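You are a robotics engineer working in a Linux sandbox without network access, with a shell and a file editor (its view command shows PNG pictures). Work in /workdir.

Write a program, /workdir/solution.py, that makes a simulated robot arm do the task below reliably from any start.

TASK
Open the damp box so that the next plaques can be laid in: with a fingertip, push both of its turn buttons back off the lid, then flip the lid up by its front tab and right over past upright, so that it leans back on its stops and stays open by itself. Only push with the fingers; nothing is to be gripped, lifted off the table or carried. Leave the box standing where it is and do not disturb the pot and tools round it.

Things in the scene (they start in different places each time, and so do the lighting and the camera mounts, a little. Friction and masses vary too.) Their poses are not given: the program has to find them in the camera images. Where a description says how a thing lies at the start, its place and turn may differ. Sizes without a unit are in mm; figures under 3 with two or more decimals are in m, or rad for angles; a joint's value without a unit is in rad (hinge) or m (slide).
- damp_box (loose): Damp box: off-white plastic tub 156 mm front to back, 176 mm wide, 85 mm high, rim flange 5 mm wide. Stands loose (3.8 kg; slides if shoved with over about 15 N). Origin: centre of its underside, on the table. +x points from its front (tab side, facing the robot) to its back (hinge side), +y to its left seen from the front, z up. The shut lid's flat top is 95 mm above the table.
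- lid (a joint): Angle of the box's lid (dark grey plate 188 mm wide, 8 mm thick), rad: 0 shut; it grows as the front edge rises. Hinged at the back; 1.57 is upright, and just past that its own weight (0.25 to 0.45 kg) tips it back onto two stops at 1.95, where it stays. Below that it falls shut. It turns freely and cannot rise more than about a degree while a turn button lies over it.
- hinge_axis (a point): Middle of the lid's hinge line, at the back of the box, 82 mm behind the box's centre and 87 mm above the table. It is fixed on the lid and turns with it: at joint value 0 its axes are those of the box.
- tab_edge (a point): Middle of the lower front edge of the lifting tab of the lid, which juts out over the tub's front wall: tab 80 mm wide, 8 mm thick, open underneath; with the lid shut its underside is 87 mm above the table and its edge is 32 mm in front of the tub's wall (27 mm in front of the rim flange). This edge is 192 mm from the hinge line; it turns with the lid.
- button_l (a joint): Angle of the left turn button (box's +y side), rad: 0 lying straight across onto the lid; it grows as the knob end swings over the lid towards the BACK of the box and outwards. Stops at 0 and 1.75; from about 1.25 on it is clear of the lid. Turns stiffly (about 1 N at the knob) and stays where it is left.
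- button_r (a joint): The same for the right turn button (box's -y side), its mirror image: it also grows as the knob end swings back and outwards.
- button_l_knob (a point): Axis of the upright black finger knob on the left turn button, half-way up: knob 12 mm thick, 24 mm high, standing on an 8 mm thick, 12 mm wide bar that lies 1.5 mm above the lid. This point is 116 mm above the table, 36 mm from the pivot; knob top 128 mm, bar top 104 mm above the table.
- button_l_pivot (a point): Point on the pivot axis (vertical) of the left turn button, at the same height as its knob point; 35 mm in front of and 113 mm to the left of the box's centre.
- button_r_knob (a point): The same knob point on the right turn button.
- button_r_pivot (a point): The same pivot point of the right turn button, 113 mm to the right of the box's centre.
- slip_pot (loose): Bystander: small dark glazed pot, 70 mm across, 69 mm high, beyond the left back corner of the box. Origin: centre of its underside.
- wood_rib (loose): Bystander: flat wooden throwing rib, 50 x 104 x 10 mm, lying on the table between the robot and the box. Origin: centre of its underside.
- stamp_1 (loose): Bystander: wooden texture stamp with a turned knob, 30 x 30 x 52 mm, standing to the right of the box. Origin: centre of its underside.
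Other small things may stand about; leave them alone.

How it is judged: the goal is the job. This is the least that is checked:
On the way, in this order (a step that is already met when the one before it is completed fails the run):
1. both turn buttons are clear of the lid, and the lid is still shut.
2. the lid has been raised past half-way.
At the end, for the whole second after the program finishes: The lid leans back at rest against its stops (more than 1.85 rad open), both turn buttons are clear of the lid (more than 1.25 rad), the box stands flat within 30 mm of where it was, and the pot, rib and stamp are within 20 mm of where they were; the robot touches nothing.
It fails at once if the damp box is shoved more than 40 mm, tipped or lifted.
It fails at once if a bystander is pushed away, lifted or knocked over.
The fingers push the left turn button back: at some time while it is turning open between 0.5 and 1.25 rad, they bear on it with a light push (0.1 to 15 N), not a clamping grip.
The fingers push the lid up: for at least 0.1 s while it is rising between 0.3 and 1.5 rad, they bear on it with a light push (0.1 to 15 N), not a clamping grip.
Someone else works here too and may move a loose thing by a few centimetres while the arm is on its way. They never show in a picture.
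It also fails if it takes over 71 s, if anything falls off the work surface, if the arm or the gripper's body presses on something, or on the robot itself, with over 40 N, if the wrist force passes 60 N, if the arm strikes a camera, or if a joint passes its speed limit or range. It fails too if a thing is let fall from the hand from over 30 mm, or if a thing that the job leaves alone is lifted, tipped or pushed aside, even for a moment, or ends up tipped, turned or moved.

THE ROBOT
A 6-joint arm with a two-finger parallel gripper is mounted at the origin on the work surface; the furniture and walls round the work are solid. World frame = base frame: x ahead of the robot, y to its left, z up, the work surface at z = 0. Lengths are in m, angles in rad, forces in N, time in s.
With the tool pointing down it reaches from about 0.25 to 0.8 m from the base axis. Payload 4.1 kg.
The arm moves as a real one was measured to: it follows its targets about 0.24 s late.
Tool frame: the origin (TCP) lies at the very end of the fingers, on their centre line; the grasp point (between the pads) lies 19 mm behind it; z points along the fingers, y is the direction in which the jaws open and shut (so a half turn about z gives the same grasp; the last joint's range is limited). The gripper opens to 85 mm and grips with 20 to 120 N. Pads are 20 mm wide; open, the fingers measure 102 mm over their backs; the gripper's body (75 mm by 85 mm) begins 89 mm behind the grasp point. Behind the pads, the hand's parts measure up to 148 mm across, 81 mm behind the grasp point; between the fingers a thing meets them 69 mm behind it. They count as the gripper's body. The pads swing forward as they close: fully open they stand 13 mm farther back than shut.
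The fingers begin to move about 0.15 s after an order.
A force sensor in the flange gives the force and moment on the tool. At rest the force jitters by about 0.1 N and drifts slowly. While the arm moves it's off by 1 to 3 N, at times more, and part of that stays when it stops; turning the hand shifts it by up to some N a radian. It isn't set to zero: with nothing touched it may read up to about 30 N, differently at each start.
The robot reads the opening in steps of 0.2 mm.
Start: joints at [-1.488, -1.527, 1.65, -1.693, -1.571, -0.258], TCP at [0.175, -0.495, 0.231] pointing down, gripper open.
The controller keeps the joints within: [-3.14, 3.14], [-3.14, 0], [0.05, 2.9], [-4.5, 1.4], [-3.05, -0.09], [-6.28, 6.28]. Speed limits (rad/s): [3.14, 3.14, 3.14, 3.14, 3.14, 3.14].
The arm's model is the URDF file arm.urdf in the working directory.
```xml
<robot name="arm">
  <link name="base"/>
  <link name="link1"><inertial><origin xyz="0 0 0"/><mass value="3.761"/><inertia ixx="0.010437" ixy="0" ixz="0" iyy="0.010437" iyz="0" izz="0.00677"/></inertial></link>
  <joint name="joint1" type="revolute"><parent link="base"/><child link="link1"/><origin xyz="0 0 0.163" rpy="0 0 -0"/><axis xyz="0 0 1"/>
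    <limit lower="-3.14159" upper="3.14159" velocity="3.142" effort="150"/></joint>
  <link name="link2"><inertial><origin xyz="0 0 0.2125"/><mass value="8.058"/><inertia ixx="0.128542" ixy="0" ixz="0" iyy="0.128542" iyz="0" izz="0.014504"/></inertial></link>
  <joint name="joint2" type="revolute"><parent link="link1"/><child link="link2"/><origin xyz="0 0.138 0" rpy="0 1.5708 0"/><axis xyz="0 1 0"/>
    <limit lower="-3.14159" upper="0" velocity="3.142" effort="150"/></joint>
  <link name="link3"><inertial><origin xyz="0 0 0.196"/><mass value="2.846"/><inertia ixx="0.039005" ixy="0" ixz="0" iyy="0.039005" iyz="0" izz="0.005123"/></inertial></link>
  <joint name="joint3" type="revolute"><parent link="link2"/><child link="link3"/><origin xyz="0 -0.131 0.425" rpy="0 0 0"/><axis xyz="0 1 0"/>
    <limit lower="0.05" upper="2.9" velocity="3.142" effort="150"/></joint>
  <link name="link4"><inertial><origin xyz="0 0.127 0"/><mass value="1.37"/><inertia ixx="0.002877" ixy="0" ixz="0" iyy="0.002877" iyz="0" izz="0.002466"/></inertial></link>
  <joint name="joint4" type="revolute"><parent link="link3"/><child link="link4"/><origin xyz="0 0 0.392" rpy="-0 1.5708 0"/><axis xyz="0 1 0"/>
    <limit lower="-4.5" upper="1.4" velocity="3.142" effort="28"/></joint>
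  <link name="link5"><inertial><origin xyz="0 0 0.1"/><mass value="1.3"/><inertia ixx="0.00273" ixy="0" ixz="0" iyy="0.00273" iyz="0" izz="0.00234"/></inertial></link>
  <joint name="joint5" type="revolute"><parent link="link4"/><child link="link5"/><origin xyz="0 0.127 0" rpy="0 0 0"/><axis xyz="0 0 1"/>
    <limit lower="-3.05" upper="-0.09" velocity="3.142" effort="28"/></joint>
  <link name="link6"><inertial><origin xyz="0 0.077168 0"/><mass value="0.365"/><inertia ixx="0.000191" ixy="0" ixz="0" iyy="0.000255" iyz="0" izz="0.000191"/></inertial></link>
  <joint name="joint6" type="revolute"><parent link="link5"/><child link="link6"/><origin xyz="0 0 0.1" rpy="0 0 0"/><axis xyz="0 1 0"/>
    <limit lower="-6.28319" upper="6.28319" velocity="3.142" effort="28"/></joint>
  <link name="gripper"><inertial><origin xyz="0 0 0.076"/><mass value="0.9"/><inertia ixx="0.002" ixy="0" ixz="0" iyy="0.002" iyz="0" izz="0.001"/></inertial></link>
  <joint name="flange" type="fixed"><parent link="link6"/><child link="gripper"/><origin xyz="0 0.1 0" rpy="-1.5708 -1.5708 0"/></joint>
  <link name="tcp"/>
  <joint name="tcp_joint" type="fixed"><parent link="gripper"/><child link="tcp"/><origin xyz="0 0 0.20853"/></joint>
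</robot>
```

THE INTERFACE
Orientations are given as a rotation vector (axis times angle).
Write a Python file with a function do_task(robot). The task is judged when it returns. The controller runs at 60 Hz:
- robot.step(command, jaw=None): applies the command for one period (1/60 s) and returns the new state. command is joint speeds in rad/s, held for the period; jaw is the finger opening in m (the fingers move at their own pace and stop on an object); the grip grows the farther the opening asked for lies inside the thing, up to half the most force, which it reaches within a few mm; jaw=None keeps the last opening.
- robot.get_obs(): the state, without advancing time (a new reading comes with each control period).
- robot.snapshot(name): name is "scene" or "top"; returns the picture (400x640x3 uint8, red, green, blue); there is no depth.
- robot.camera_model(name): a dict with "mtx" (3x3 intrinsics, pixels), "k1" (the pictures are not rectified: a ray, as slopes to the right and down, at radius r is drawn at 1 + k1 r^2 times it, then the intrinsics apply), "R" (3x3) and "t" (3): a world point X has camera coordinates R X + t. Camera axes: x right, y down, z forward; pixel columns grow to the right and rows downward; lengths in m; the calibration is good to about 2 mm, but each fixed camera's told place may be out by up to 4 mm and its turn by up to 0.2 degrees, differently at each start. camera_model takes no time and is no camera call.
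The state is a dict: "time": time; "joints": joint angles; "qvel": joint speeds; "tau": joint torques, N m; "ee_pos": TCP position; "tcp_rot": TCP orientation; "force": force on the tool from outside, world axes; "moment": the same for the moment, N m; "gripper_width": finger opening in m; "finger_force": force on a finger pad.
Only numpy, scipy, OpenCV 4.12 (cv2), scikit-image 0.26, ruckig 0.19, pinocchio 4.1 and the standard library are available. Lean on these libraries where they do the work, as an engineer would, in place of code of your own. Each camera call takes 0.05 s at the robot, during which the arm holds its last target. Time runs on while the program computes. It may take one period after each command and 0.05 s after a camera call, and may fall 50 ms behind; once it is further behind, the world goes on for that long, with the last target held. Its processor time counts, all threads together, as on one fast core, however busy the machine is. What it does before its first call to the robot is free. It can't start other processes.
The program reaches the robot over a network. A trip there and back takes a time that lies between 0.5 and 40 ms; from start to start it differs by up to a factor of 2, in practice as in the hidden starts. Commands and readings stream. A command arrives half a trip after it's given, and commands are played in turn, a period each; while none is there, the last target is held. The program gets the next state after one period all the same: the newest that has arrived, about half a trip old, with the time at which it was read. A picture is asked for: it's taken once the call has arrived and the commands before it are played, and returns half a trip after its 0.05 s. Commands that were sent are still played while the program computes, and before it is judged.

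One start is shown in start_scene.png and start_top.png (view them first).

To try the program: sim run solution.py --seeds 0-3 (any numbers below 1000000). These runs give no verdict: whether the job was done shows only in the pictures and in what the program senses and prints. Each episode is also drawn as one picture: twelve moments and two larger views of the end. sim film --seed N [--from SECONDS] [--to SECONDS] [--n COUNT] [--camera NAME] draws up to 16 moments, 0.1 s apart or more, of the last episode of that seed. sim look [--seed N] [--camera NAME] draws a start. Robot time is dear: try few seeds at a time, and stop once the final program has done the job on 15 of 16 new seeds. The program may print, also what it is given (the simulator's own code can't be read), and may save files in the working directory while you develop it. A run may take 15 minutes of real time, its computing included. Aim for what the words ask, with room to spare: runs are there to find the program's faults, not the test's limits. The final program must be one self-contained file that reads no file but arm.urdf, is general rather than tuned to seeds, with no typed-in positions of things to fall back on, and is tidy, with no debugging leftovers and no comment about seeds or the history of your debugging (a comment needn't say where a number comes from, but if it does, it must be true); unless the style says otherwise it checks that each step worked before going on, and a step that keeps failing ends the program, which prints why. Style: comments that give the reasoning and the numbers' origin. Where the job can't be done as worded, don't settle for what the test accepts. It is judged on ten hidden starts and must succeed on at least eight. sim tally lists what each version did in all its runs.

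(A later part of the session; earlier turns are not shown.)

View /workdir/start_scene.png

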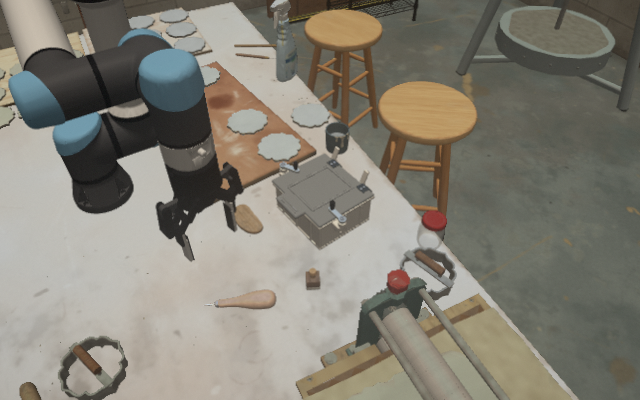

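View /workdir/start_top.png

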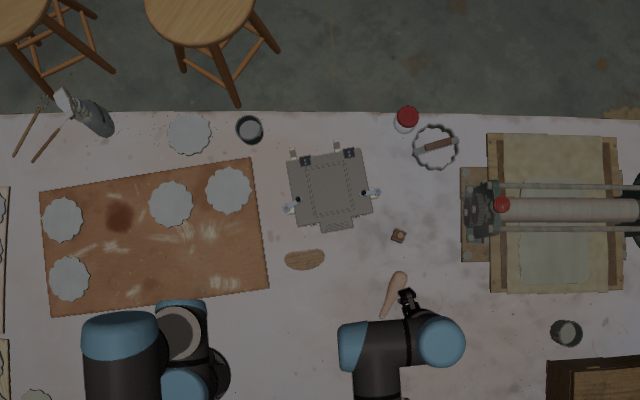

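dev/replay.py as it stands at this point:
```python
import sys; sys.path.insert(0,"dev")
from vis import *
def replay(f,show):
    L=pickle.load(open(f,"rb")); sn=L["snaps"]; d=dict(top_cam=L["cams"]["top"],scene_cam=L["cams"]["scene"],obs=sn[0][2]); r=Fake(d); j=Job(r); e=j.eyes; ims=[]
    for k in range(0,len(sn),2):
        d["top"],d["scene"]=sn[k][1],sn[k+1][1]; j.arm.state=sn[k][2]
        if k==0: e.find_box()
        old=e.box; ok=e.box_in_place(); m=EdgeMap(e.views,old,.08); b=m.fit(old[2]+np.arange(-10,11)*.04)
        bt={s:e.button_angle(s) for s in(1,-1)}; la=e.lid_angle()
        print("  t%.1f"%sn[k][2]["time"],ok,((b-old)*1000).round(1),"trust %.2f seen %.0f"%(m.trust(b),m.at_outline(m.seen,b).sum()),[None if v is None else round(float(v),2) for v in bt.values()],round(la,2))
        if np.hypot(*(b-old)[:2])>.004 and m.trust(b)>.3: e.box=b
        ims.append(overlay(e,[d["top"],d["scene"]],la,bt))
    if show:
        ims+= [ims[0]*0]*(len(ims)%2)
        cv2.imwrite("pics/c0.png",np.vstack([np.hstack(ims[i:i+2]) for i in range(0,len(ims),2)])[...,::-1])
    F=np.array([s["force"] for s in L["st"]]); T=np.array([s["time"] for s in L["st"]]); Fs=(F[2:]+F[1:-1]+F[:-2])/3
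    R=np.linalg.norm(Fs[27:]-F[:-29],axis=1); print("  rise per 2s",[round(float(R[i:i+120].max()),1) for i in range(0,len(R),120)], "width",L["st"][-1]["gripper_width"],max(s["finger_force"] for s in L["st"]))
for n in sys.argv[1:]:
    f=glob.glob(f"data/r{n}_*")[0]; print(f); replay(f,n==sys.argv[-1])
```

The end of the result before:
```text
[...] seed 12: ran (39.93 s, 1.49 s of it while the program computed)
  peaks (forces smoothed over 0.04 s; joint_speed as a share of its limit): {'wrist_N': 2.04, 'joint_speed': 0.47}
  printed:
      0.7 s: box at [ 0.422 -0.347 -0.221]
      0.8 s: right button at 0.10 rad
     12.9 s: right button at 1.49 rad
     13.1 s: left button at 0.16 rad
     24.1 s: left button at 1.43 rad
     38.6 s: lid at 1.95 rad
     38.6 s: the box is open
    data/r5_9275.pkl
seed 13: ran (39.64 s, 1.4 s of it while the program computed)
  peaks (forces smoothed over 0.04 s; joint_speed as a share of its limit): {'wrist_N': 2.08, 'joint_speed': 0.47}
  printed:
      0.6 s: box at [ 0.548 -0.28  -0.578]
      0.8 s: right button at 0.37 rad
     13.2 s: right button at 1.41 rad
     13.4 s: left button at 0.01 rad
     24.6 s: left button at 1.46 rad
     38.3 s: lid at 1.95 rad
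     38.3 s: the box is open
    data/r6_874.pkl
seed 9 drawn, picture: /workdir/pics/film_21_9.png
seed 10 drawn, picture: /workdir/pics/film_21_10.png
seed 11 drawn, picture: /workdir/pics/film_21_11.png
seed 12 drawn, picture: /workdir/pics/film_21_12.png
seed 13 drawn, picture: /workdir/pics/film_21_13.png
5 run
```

```bash
cd /workdir; python dev/replay.py 3 4 5 6 2
```

View /workdir/pics/c0.png

View /workdir/pics/film_21_12.png

```text
data/r3_7086.pkl
  t0.1 True [ 0.  -0.1  4. ] trust 0.45 seen 362 [0.24, 0.36] 0.05
  t0.7 True [ 0.  -0.1  4.1] trust 0.45 seen 362 [0.24, 0.36] 0.05
  t3.0 True [0.6 0.3 7.4] trust 0.54 seen 128 [None, None] 0.05
  t4.8 True [0.6 0.4 7.4] trust 0.53 seen 127 [None, None] 0.05
  t12.9 True [0.  0.  3.3] trust 0.45 seen 362 [0.24, 1.45] 0.05
  t13.1 True [0.  0.  3.3] trust 0.45 seen 362 [0.24, 1.45] 0.05
  t14.8 True [ 0.2 -0.   2.7] trust 0.46 seen 285 [None, 1.45] 0.05
  t16.5 True [0.1 0.1 3.1] trust 0.46 seen 267 [None, 1.45] 1.74
  t24.0 True [ 0.  -0.2  4.5] trust 0.45 seen 362 [1.54, 1.45] 0.05
  t27.1 True [ 0.1 -0.1  3.5] trust 0.44 seen 349 [1.54, 1.45] 0.05
  t28.9 True [ 0.  -0.2  4.7] trust 0.45 seen 362 [1.54, 1.45] 0.05
  t38.1 False [-21.4 -13.7   6.6] trust 0.17 seen 334 [1.54, 1.45] 1.94
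  rise per 2s [3.0, 1.7, 2.7, 2.6, 2.6, 3.1, 3.0, 2.0, 1.9, 2.1, 3.9, 2.4, 1.5, 2.0, 2.8, 2.0, 2.2, 2.9] width 0.0 0.6866845888725948
data/r4_4366.pkl
  t0.1 True [ 0.1 -0.1  1.9] trust 0.57 seen 362 [0.06, 0.38] 0.02
  t0.7 True [ 0.  -0.1  2. ] trust 0.57 seen 362 [0.06, 0.39] 0.03
  t3.5 True [ 0.   0.6 -2.6] trust 0.56 seen 194 [0.07, 0.38] 0.02
  t5.2 True [-0.   0.6 -3. ] trust 0.57 seen 192 [0.07, None] 0.02
  t13.0 True [ 0.  -0.1  1.6] trust 0.58 seen 362 [0.06, 1.57] 0.02
  t13.2 True [ 0.  -0.1  1.8] trust 0.58 seen 362 [0.06, 1.57] 0.02
  t14.8 True [ 0.1 -0.   2.1] trust 0.55 seen 291 [0.05, 1.58] 0.02
  t16.6 True [0.1 0.1 0.7] trust 0.56 seen 278 [None, 1.57] 0.02
  t24.3 True [ 0.  -0.1  1.8] trust 0.59 seen 362 [1.43, 1.57] 0.03
  t28.2 True [ 0.  -0.1  1.7] trust 0.59 seen 362 [1.43, 1.57] 0.03
  t30.0 True [ 0.1 -0.1  1.8] trust 0.59 seen 362 [1.43, 1.57] 0.03
  t39.4 False [-10.3  17.3  -6.9] trust 0.23 seen 339 [1.43, 1.57] 1.95
  rise per 2s [2.1, 1.4, 3.2, 2.6, 2.1, 2.8, 3.6, 1.6, 3.2, 2.5, 3.2, 2.3, 1.7, 1.9, 1.6, 2.8, 2.5, 2.0, 1.4] width -0.0 1.0259114686255089
data/r5_9275.pkl
  t0.1 True [-0.  -0.   5.2] trust 0.53 seen 362 [0.15, 0.11] 0.04
  t0.7 True [-0.  -0.   5.1] trust 0.53 seen 362 [0.15, 0.11] 0.04
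  t2.7 True [ 0.4  0.9 -0.1] trust 0.53 seen 215 [0.16, None] 0.02
  t4.5 True [ 0.2  0.8 -1.3] trust 0.51 seen 196 [0.16, None] 0.02
  t12.8 True [-0.   0.1  4.7] trust 0.53 seen 362 [0.15, 1.49] 0.03
  t13.0 True [0.  0.1 4.3] trust 0.53 seen 362 [0.15, 1.49] 0.04
  t14.6 True [-0.  -0.2  4.8] trust 0.52 seen 307 [None, 1.48] 0.04
  t16.4 True [0.1 0.  2.6] trust 0.54 seen 294 [None, 1.48] 0.02
  t23.9 True [-0.   0.1  5. ] trust 0.55 seen 362 [1.44, 1.49] 0.04
  t27.3 True [-0.  0.  5.] trust 0.55 seen 362 [1.44, 1.48] 0.04
  t29.1 True [-0.  -0.1  3.8] trust 0.55 seen 362 [1.44, 1.49] 0.04
  t38.5 False [-10.8  16.2  -6.1] trust 0.19 seen 348 [1.44, 1.49] 1.94
  rise per 2s [3.6, 1.5, 3.8, 2.2, 2.8, 3.4, 3.5, 2.7, 2.6, 2.3, 3.5, 3.1, 1.7, 1.4, 3.3, 2.9, 2.2, 3.6] width 0.0 0.8570607751607895
data/r6_874.pkl
  t0.1 True [-0.1  0.  -0.8] trust 0.58 seen 362 [0.01, 0.37] 0.06
  t0.6 True [-0.1  0.  -1.3] trust 0.58 seen 362 [0.02, 0.36] 0.06
  t3.7 True [0.3 0.7 0.5] trust 0.52 seen 132 [0.04, 0.37] 0.06
  t5.4 True [ 0.3  0.4 -3.2] trust 0.54 seen 197 [0.04, None] 0.03
  t13.1 True [-0.   0.1 -1.9] trust 0.58 seen 362 [0.01, 1.41] 0.06
  t13.2 True [-0.1  0.1 -1.2] trust 0.58 seen 362 [0.01, 1.41] 0.06
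  t14.9 True [ 0.1 -0.2 -2.4] trust 0.57 seen 284 [0.01, 1.41] 0.06
  t16.6 True [-0.  -0.2 -1.2] trust 0.56 seen 270 [None, 1.41] 0.06
  t24.5 True [ 0.   0.1 -1.8] trust 0.58 seen 362 [1.46, 1.41] 0.06
  t27.2 True [-0.   0.1 -1.2] trust 0.58 seen 362 [1.47, 1.41] 0.06
  t29.0 True [-0.  0. -2.] trust 0.58 seen 362 [1.47, 1.41] 0.06
  t38.2 False [ -7.3  16.6 -17.7] trust 0.16 seen 346 [1.46, 1.41] 1.95
  rise per 2s [2.8, 1.4, 1.7, 3.6, 1.6, 3.4, 3.2, 2.1, 2.5, 1.6, 3.2, 2.9, 2.1, 1.5, 2.7, 2.2, 2.3, 2.8] width 0.0 0.8285187277731985
data/r2_5650.pkl
  t0.1 True [-0.  -0.  -0.3] trust 0.55 seen 362 [0.21, 0.06] 0.05
  t0.7 True [-0.  -0.  -0.7] trust 0.55 seen 362 [0.21, 0.05] 0.05
  t2.6 True [ 0.3 -0.  -1. ] trust 0.52 seen 210 [0.22, None] 2.06
  t4.3 True [ 0.2 -0.3  0.5] trust 0.52 seen 207 [0.22, None] 2.07
  t12.7 True [-0.   0.  -0.7] trust 0.55 seen 362 [0.21, 1.4] 0.05
  t12.9 True [-0.   0.  -0.3] trust 0.55 seen 362 [0.21, 1.39] 0.05
  t14.5 True [ 0.1 -0.5 -2.8] trust 0.54 seen 302 [None, 1.4] 0.05
  t16.3 True [ 0.1 -0.5 -1.9] trust 0.54 seen 287 [None, 1.39] 0.04
  t23.8 True [-0.   0.  -0.1] trust 0.55 seen 362 [1.45, 1.4] 0.06
  t26.9 True [-0.   0.  -0.5] trust 0.55 seen 362 [1.45, 1.4] 0.06
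  t28.6 True [-0.   0.  -0.4] trust 0.55 seen 362 [1.45, 1.39] 0.06
  t37.9 False [ 8.2 16.4 36.4] trust 0.16 seen 354 [1.45, 1.4] 2.0
  rise per 2s [3.8, 1.3, 2.8, 2.7, 2.9, 3.0, 2.8, 2.2, 3.5, 2.1, 3.0, 2.5, 1.6, 1.4, 2.4, 2.1, 2.4, 3.0] width 0.0 0.8769898675382137
```

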